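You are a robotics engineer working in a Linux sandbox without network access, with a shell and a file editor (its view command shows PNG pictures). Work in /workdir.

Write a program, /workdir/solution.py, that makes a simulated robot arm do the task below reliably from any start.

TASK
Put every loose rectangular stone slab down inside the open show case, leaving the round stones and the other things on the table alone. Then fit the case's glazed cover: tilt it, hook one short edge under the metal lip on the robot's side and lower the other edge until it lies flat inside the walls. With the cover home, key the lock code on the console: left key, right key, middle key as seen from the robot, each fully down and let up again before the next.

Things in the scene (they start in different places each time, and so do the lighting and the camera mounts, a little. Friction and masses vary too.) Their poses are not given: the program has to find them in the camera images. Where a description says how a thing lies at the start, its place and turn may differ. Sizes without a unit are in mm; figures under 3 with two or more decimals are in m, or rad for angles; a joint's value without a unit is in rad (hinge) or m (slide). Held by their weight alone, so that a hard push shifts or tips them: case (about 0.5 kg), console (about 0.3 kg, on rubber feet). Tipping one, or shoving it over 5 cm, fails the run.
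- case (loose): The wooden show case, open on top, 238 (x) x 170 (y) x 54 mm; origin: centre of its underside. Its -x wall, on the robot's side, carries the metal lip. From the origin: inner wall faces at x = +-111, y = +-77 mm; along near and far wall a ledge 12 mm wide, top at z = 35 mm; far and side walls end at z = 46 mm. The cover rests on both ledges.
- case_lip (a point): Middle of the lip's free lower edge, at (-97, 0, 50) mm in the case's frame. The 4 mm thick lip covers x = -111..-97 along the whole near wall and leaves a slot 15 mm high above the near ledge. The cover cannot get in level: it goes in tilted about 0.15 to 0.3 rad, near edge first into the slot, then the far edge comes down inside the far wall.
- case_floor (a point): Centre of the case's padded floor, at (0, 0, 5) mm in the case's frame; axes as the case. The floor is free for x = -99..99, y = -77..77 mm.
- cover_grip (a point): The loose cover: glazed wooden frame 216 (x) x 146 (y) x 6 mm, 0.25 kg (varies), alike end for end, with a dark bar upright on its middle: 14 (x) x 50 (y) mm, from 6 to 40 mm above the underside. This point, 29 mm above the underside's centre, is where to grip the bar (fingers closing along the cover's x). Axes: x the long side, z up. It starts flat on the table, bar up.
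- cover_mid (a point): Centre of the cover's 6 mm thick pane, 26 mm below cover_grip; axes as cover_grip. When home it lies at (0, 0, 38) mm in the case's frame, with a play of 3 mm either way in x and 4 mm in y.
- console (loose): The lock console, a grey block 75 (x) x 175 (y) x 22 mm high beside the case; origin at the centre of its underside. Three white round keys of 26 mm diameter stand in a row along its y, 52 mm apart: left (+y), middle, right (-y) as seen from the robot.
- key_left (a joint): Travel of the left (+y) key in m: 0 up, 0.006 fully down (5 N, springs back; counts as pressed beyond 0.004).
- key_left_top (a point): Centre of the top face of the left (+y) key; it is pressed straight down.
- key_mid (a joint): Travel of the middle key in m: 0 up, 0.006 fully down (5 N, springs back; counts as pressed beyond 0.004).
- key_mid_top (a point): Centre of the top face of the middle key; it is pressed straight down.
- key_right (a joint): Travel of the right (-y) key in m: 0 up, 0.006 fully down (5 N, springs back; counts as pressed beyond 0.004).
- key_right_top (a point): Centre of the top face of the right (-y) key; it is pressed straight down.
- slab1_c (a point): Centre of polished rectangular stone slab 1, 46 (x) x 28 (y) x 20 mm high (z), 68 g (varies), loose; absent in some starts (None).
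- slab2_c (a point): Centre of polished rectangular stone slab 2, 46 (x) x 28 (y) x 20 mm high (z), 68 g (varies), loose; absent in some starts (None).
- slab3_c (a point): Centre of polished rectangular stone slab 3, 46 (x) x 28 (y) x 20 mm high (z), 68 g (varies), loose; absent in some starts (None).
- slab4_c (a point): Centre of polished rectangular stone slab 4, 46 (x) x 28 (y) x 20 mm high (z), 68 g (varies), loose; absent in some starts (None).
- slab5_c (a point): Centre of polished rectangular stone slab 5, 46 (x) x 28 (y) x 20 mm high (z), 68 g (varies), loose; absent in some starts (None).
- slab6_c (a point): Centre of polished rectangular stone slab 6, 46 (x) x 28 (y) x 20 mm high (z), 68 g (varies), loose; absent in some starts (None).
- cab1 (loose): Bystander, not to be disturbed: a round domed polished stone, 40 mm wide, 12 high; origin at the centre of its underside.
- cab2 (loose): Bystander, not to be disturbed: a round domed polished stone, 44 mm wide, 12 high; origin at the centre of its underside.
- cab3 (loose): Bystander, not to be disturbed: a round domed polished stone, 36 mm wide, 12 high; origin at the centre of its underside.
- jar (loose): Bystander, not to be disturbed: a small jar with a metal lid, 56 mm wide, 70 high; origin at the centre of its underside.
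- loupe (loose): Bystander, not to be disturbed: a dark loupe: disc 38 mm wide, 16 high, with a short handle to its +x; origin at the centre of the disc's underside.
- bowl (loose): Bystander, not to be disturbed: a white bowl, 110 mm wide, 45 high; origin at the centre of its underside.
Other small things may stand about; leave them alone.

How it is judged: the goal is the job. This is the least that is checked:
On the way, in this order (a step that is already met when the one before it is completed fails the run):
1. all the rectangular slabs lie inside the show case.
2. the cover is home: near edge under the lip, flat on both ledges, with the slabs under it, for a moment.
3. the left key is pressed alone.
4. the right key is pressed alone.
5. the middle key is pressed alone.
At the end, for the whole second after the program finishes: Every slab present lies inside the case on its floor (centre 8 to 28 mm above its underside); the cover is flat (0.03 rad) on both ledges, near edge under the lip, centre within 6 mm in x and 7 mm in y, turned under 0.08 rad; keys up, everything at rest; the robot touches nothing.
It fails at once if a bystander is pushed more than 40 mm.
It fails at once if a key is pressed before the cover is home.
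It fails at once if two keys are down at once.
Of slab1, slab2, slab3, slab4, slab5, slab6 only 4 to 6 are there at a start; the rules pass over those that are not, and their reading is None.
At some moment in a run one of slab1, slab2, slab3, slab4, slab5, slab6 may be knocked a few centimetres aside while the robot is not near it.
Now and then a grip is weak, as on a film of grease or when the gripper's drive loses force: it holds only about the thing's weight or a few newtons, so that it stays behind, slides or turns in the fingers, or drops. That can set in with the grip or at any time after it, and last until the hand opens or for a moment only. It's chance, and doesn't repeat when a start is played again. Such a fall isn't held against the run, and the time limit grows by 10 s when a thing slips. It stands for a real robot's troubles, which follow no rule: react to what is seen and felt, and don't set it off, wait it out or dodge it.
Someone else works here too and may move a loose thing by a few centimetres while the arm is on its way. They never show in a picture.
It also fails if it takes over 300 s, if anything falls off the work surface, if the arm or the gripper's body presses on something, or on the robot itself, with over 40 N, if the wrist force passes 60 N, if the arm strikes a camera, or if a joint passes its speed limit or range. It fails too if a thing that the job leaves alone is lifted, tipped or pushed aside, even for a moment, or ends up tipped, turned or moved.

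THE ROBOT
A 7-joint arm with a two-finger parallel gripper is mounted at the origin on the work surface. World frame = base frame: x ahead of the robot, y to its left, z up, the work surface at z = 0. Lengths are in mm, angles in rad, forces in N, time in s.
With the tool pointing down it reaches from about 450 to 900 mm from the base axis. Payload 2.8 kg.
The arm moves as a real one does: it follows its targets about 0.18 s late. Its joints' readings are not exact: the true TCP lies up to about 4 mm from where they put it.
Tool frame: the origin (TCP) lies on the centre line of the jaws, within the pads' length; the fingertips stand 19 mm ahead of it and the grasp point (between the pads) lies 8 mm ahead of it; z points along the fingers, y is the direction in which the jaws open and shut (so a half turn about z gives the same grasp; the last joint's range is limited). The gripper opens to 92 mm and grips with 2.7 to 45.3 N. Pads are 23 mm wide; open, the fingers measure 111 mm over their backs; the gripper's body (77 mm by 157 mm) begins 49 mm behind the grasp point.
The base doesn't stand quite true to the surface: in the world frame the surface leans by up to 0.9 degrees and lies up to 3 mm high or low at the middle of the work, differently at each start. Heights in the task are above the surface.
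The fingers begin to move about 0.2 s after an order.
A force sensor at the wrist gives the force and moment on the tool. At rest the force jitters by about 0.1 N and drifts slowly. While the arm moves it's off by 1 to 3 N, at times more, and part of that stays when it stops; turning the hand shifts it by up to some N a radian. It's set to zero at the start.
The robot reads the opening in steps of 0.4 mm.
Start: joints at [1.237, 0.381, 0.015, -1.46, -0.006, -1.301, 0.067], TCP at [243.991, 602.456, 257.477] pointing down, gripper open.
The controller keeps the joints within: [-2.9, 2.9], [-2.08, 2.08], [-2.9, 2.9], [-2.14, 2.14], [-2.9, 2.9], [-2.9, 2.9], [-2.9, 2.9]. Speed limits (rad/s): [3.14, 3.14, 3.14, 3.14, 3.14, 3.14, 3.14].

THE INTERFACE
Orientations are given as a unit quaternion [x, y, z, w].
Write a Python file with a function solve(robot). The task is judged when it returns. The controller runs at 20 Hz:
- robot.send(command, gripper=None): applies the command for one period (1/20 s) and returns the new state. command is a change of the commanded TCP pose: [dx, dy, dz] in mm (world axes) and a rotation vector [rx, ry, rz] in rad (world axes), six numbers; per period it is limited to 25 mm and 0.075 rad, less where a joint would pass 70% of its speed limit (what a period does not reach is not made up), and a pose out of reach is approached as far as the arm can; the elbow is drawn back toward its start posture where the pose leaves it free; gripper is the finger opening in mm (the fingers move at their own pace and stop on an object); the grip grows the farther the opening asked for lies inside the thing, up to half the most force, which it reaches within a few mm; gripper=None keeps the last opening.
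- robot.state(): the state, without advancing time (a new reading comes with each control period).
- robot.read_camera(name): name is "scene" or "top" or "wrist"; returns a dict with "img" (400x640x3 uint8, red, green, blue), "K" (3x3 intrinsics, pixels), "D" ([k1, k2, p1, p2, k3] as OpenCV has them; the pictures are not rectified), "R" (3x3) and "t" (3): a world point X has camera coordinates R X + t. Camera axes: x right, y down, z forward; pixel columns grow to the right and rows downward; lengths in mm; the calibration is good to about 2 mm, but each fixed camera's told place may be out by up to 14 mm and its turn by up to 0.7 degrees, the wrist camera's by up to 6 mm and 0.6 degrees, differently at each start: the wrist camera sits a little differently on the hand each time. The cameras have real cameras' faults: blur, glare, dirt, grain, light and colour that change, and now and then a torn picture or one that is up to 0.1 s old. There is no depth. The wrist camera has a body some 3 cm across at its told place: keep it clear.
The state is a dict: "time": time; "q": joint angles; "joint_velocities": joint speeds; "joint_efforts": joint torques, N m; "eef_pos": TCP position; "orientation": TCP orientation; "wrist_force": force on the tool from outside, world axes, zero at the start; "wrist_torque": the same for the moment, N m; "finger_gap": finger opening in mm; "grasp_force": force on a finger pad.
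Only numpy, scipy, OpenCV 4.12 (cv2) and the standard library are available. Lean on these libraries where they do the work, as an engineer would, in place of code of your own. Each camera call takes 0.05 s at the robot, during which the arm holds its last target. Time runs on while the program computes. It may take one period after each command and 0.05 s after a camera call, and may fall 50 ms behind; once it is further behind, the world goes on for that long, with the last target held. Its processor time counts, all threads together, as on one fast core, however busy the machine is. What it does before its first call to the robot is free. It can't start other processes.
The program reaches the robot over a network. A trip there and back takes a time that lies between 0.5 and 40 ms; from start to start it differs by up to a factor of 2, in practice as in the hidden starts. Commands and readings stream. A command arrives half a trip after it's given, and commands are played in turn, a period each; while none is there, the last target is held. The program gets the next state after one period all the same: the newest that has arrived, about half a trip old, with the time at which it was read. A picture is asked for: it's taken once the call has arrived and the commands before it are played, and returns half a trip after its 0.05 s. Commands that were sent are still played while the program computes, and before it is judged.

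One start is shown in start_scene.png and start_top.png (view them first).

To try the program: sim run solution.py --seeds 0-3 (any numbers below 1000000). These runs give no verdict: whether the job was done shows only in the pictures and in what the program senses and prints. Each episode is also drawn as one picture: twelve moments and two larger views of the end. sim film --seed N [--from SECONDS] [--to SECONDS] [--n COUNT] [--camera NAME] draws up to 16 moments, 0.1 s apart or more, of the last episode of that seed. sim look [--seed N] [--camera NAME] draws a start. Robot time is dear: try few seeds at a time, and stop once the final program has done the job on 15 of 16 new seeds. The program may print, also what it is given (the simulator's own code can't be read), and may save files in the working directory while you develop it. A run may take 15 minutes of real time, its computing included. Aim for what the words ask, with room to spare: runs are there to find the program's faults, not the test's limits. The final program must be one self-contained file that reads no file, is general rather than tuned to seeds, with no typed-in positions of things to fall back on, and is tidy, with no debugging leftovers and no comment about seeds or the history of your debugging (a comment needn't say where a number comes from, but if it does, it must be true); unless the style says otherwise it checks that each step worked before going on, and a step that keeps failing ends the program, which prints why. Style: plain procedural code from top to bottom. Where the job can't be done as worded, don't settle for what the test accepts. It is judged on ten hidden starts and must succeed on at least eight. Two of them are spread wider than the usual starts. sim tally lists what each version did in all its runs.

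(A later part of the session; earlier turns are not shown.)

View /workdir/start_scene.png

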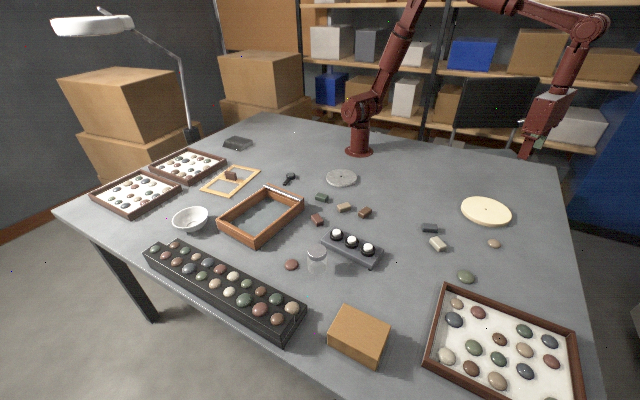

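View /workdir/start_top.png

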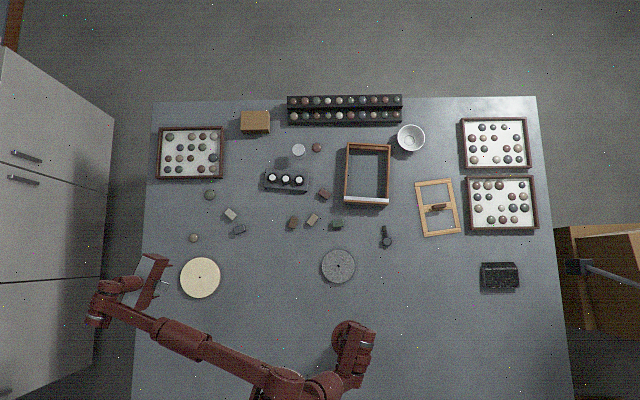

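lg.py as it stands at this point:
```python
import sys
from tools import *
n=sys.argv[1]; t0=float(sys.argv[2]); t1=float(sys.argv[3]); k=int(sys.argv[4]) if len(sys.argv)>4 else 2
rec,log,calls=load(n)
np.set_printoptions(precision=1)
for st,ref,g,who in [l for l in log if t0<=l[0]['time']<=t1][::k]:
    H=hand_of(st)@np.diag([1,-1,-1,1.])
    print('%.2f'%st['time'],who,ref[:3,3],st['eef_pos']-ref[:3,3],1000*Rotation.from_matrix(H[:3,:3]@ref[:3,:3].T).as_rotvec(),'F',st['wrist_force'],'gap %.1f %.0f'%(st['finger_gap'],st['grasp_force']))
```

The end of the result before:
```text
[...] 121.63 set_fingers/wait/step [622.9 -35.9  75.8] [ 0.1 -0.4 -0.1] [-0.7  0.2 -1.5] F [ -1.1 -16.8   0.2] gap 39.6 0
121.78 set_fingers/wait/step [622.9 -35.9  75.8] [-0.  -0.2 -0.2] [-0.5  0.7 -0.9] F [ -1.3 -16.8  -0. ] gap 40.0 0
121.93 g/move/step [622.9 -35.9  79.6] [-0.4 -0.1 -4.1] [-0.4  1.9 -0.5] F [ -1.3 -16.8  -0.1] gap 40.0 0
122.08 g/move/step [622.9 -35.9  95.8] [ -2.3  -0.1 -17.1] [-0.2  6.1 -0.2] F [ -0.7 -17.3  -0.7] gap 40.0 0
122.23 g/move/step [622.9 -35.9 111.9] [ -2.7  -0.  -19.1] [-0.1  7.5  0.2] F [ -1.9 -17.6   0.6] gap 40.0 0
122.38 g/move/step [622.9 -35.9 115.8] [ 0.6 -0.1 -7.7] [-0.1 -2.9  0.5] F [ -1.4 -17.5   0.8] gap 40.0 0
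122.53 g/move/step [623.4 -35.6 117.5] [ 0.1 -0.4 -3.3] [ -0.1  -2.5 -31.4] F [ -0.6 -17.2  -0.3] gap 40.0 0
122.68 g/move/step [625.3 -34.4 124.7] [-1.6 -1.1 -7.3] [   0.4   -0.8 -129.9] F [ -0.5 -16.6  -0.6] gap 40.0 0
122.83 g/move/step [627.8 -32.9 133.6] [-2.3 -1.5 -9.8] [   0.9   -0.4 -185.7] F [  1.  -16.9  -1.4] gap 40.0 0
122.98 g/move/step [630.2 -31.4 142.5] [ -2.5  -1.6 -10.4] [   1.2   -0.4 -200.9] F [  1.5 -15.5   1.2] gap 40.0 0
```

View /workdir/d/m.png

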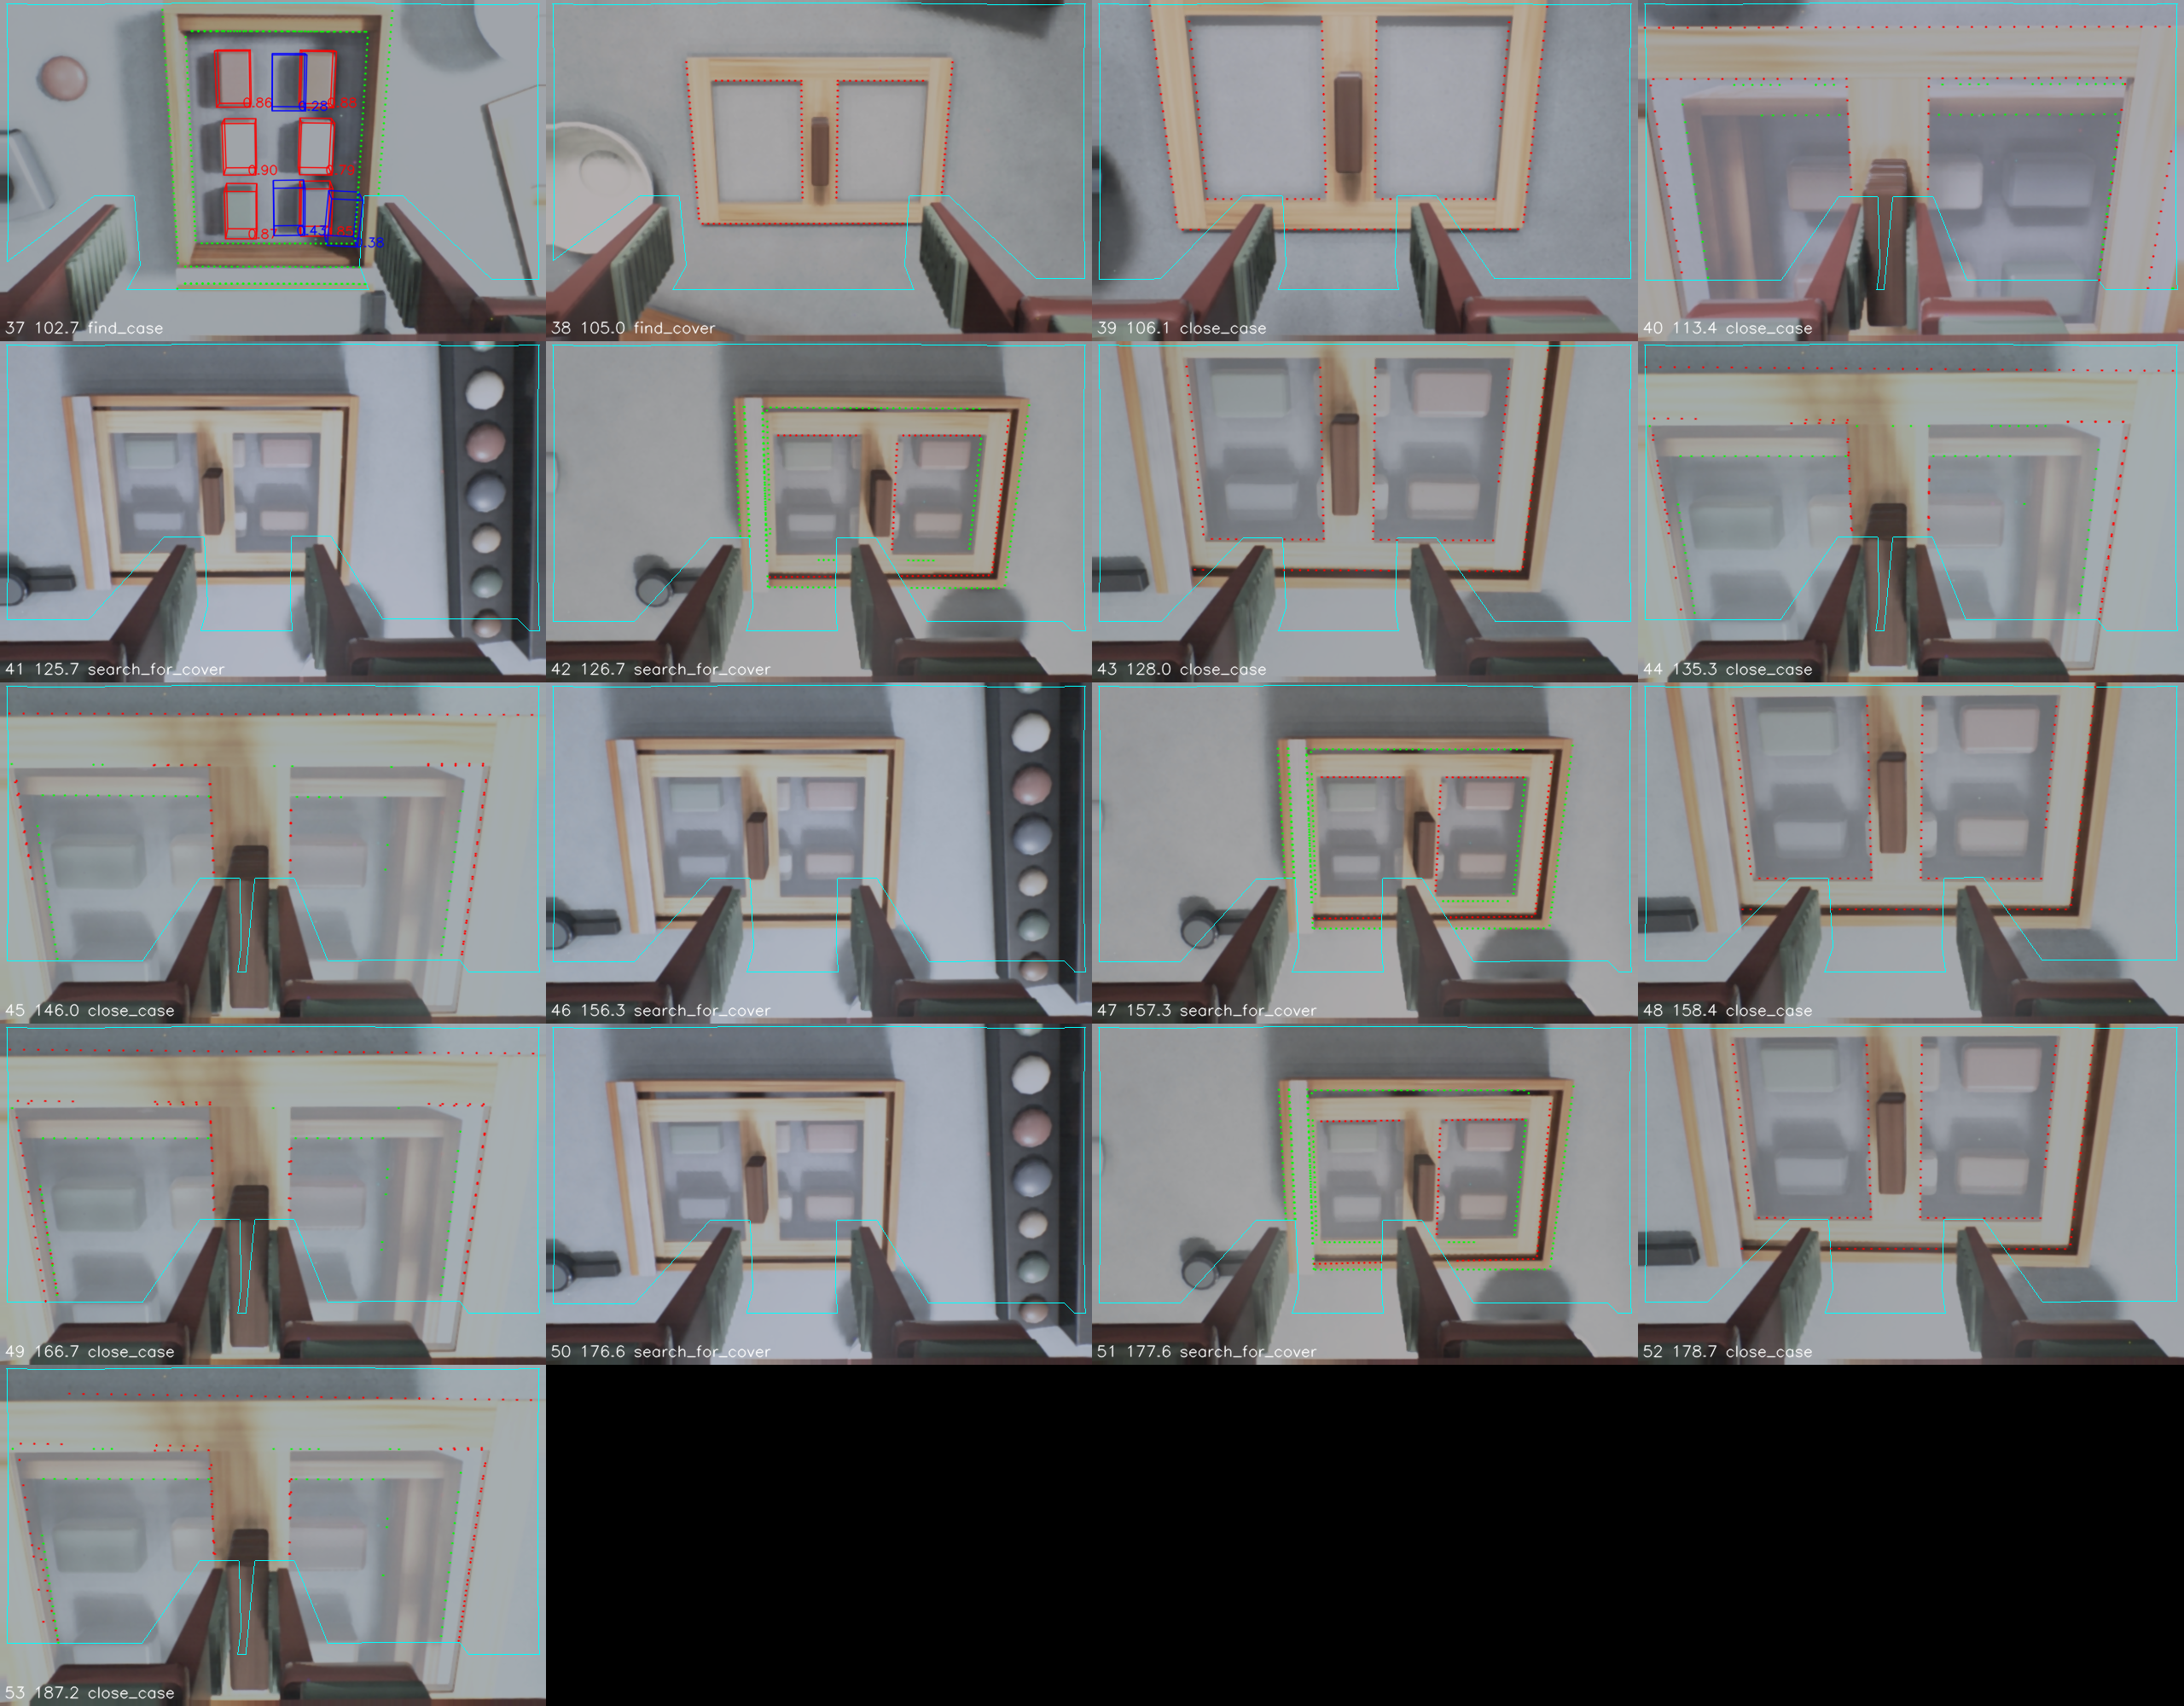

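```bash
cd /workdir; python3 show.py 3 32 56; python3 lg.py 3 35 38 3; cp d/m.png d/m3.png;python3 show.py 2 50 56;  python3 lg.py 2 52.5 55 3; cp d/m.png d/m4.png; python3 show.py 2 119 175; python3 -c "
import cv2,numpy as np
cv2.imwrite('d/m3.png',np.vstack([cv2.imread('d/m3.png'),cv2.imread('d/m4.png')]))"
```

View /workdir/d/m3.png

View /workdir/d/m.png

```text
17 34.1 ['look_at', 'sight_slab'] grip (np.float64(28.0), np.float64(44.158272475356895)) [ 449.316 -141.968   21.511    0.01     0.01     0.035] [0.53 0.49 0.26 0.23 0.07]
18 38.7 ['look_at', 'search_for_slabs'] []
19 39.7 ['look_at', 'search_for_slabs'] [0.56 0.52 0.51 0.5  0.49 0.42 0.4 ]
20 41.8 ['look_at', 'find_case'] case_in case 0.99 [531.5    -7.9    -1.      0.003  -0.011  -0.013] []
21 42.9 ['look_at', 'search_for_slabs'] []
22 43.8 ['look_at', 'search_for_slabs'] [0.42 0.42 0.41 0.41 0.39 0.37 0.36]
23 46.8 ['look_at', 'sight_slab'] [0.49 0.48 0.29 0.06 0.02 0.02]
24 47.7 ['look_at', 'sight_slab'] grip (np.float64(20.0), np.float64(36.30734639134328)) [ 445.594 -143.186   27.538    0.013    0.017    0.042] [0.67]
25 53.6 ['look_at', 'search_for_slabs'] []
26 54.5 ['look_at', 'search_for_slabs'] [0.53 0.52 0.5  0.47 0.37 0.36 0.36]
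35.01 g/move/step [ 449.3 -142.    82.6] [0.4 0.1 0.7] [ 0.4  0.4 -0.4] F [ 0.6 -1.5 -0.5] gap 44.2 0
35.16 g/move/step [ 449.3 -142.    74.5] [1.1 0.8 7.5] [0.4 0.3 1.8] F [-0.  -2.2  0.1] gap 44.2 0
35.31 g/move/step [ 449.3 -142.    61.4] [ 2.6  1.1 13.9] [-0.1 -2.2  3. ] F [ 0.5 -1.5  1. ] gap 44.2 0
35.46 g/move/step [ 449.3 -142.    48.1] [ 1.2  0.9 14.8] [ 0.2 -0.   2. ] F [ 0.1 -1.5 -0.6] gap 44.2 0
35.61 g/move/step [ 449.3 -142.    34.8] [ 0.1  0.4 14.8] [0.4 1.1 0.6] F [-0.6 -2.3 -0.3] gap 44.2 0
35.76 g/move/step [ 449.3 -142.    24. ] [-0.4  0.  12.5] [ 0.5  1.5 -0.3] F [ 0.7 -2.3 -0.1] gap 44.2 0
35.91 g/move/step [ 449.3 -142.    21.5] [-0.7 -0.1  4.9] [ 0.4  1.8 -0.8] F [ 0.4 -1.1 -0.2] gap 44.2 0
36.06 g/move/step [ 449.3 -142.    21.5] [-0.6 -0.2  1. ] [ 0.2  1.1 -0.7] F [ 0.6 -1.7  0.2] gap 44.2 0
36.21 set_fingers/wait/step [ 449.3 -142.    21.5] [-0.3 -0.2  0.1] [ 0.1  0.3 -0.6] F [ 0.4 -1.8 -0. ] gap 44.2 0
36.36 set_fingers/wait/step [ 449.3 -142.    21.5] [-0.2 -0.1 -0.1] [ 0.1  0.1 -0.5] F [ 0.3 -1.8 -0.2] gap 44.2 0
36.51 set_fingers/wait/step [ 449.3 -142.    21.5] [-0.3 -0.2 -0.2] [-0.   0.1 -0.2] F [ 0.4 -2.1 -0.2] gap 16.3 0
36.66 set_fingers/wait/step [ 449.3 -142.    21.5] [-0.4 -0.2 -0.2] [0.3 0.7 0. ] F [ 0.2 -2.   0.7] gap 13.6 22
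36.81 set_fingers/wait/step [ 449.3 -142.    21.5] [-0.4 -0.2 -0.2] [0.3 0.7 0. ] F [ 0.3 -2.1  0.6] gap 13.6 22
36.96 set_fingers/wait/step [ 449.3 -142.    21.5] [-0.3 -0.1 -0.4] [ 0.1  0.3 -0.4] F [ 0.8 -2.  -0.1] gap 29.5 0
37.11 set_fingers/wait/step [ 449.3 -142.    21.5] [-0.3 -0.1 -0.4] [ 0.1  0.4 -0.4] F [ 0.8 -2.1 -0.1] gap 43.5 0
37.26 set_fingers/wait/step [ 449.3 -142.    21.5] [-0.3 -0.1 -0.4] [ 0.1  0.4 -0.4] F [ 0.8 -1.8 -0.1] gap 44.2 0
37.41 g/move/step [ 449.3 -142.    27.7] [-0.4 -0.1 -6.6] [ 0.2  0.6 -0.4] F [ 1.2 -1.8  0.1] gap 44.2 0
37.56 g/move/step [ 449.3 -142.    54. ] [ -2.9   0.6 -27.2] [ 2.8  7.1 -1.9] F [ 0.6 -1.4 -1. ] gap 60.1 0
37.71 g/move/step [ 449.5 -142.9   88. ] [ -2.9  -1.7 -38. ] [-1.7  6.5  4.8] F [ 0.3 -3.8 -0.6] gap 88.9 1
37.86 g/move/step [ 451.4 -152.   134.3] [ -2.8   8.4 -51.5] [ 3.2  9.1 90.8] F [-1.2 -2.   0.2] gap 91.6 0
24 51.6 ['look_at', 'sight_slab'] grip (np.float64(28.0), np.float64(44.061322616681466)) [ 447.963 -137.809   22.419    0.013    0.02    -0.184] [0.52 0.52 0.36 0.11 0.07 0.05 0.05]
52.52 g/move/step [ 448.  -137.8   79.1] [ 0.  -0.3  4.6] [ 0.2  0.7 -0.4] F [-2.4 -1.1  0.2] gap 44.2 0
52.67 g/move/step [ 448.  -137.8   66.7] [ 2.  -0.6 12.8] [-0.6 -2.7 -0.8] F [-2.8 -1.3  0.6] gap 44.2 0
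52.83 g/move/step [ 448.  -137.8   53.4] [ 1.3 -0.2 14.9] [-0.1 -1.1 -0.1] F [-3.  -2.5  0.8] gap 44.2 0
52.98 g/move/step [ 448.  -137.8   40.1] [ 0.3  0.2 15. ] [0.4 0.5 0.4] F [-1.  -1.  -0.3] gap 44.2 0
53.12 g/move/step [ 448.  -137.8   27.7] [-0.1  0.4 14.1] [0.6 1.2 0.9] F [-1.6 -1.6  0.9] gap 44.2 0
53.27 g/move/step [ 448.  -137.8   22.6] [-0.4  0.7  7.5] [0.8 1.6 1.3] F [-3.  -1.3 -0.3] gap 44.2 0
53.42 g/move/step [ 448.  -137.8   22.4] [-0.3  0.7  1.8] [0.7 1.2 1.2] F [-1.8 -0.6  0.1] gap 44.2 0
53.58 g/move/step [ 448.  -137.8   22.4] [-0.3  0.2  0.4] [0.2 0.4 0.4] F [-2.4 -0.9 -0.4] gap 44.2 0
53.73 set_fingers/wait/step [ 448.  -137.8   22.4] [-0.3 -0.   0. ] [-0.1  0.2  0. ] F [-2.3 -1.  -0.2] gap 44.2 0
53.88 set_fingers/wait/step [ 448.  -137.8   22.4] [-0.3 -0.2 -0.1] [-0.2  0.1 -0.3] F [-2.3 -0.9 -0.1] gap 28.3 0
54.02 set_fingers/wait/step [ 448.  -137.8   22.4] [-0.6 -0.2 -0.1] [-0.   0.9  0. ] F [-2.5 -1.4  0.8] gap 13.6 22
54.17 set_fingers/wait/step [ 448.  -137.8   22.4] [-0.5 -0.2 -0.1] [-0.   0.8 -0. ] F [-2.6 -1.4  1. ] gap 13.6 22
54.33 set_fingers/wait/step [ 448.  -137.8   22.4] [-0.4 -0.2 -0.1] [-0.2  0.2 -0. ] F [-2.1 -1.3 -0.1] gap 19.0 0
54.48 set_fingers/wait/step [ 448.  -137.8   22.4] [-0.4 -0.2 -0.2] [-0.1  0.4  0.1] F [-2.3 -1.1 -0. ] gap 42.3 0
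54.62 set_fingers/wait/step [ 448.  -137.8   22.4] [-0.4 -0.2 -0.2] [-0.1  0.4  0. ] F [-2.2 -1.2  0.1] gap 43.8 0
54.77 g/move/step [ 448.  -137.8   24.6] [-0.5 -0.2 -2.4] [-0.1  0.5 -0. ] F [-2.4 -1.2 -0.1] gap 44.2 0
54.92 g/move/step [ 448.  -137.8   44.5] [ -2.3   0.  -20.2] [ 1.5  5.1 -1.6] F [-2.6 -1.3 -1.3] gap 49.7 0
49 119.3 ['sweep', 'clear_table'] [0.52 0.49 0.26 0.25 0.22 0.19 0.18]
50 121.2 ['look_at', 'sight_slab'] grip (np.float64(28.0), np.float64(44.05618022181341)) [ 448.271 -132.782   22.464    0.012    0.025   -0.203] [0.53 0.51 0.28 0.12 0.11 0.04 0.04]
51 125.7 ['look_at', 'search_for_slabs'] []
52 126.6 ['look_at', 'search_for_slabs'] [0.44 0.42 0.41 0.41 0.4  0.38 0.36]
53
     129.2
     ['look_at', 'find_cover']
     match find_cover 0.90 [ 436.962 -314.346    1.518]
     find_cover cover 1.00 [ 437.    -314.4     -2.8     -0.004   -0.01     1.528]
     []
54 130.5 ['pick_cover', 'close_case'] pick_cover cover 0.82 [ 436.9   -314.4     -3.      -0.005   -0.01     1.528] []
55
     137.1
     ['insert_cover', 'close_case']
     cover_in_hand cover 1.00 [692.6   -68.3    74.7     0.011   0.     -0.13 ]
     inhand [  0.581   0.335 -35.85    0.002   0.003  -1.574]
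     case_unmoved case 0.80 [ 662.8   -106.2     -1.3      0.01    -0.002   -0.129]
     []
56 147.4 ['look_at', 'search_for_cover'] []
57
     148.5
     ['look_at', 'search_for_cover']
     search_for_cover case 0.86 [ 662.6   -108.5     -1.1      0.01    -0.002   -0.127]
     search_for_cover cover 1.00 [ 662.7   -107.1     37.1     -0.008   -0.014   -0.127]
     []
58 149.6 ['pick_cover', 'close_case'] pick_cover cover 1.00 [ 662.7   -107.4     37.3     -0.008   -0.014   -0.127] []
59
     157.9
     ['insert_cover', 'close_case']
     cover_in_hand cover 1.00 [692.    -70.9    70.7     0.021  -0.006  -0.13 ]
     inhand [ -0.332   0.411 -40.036   0.011  -0.001  -1.575]
     case_unmoved case 0.95 [ 662.8   -106.1     -1.3      0.01    -0.003   -0.128]
     []
60 168.2 ['look_at', 'search_for_cover'] []
61
     169.3
     ['look_at', 'search_for_cover']
     search_for_cover case 0.90 [ 662.8   -107.1     -1.1      0.01    -0.003   -0.128]
     search_for_cover cover 1.00 [ 663.3   -106.5     37.1     -0.007   -0.029   -0.128]
     []
62 170.4 ['pick_cover', 'close_case'] pick_cover cover 1.00 [ 663.3   -106.9     37.3     -0.007   -0.029   -0.125] []
```

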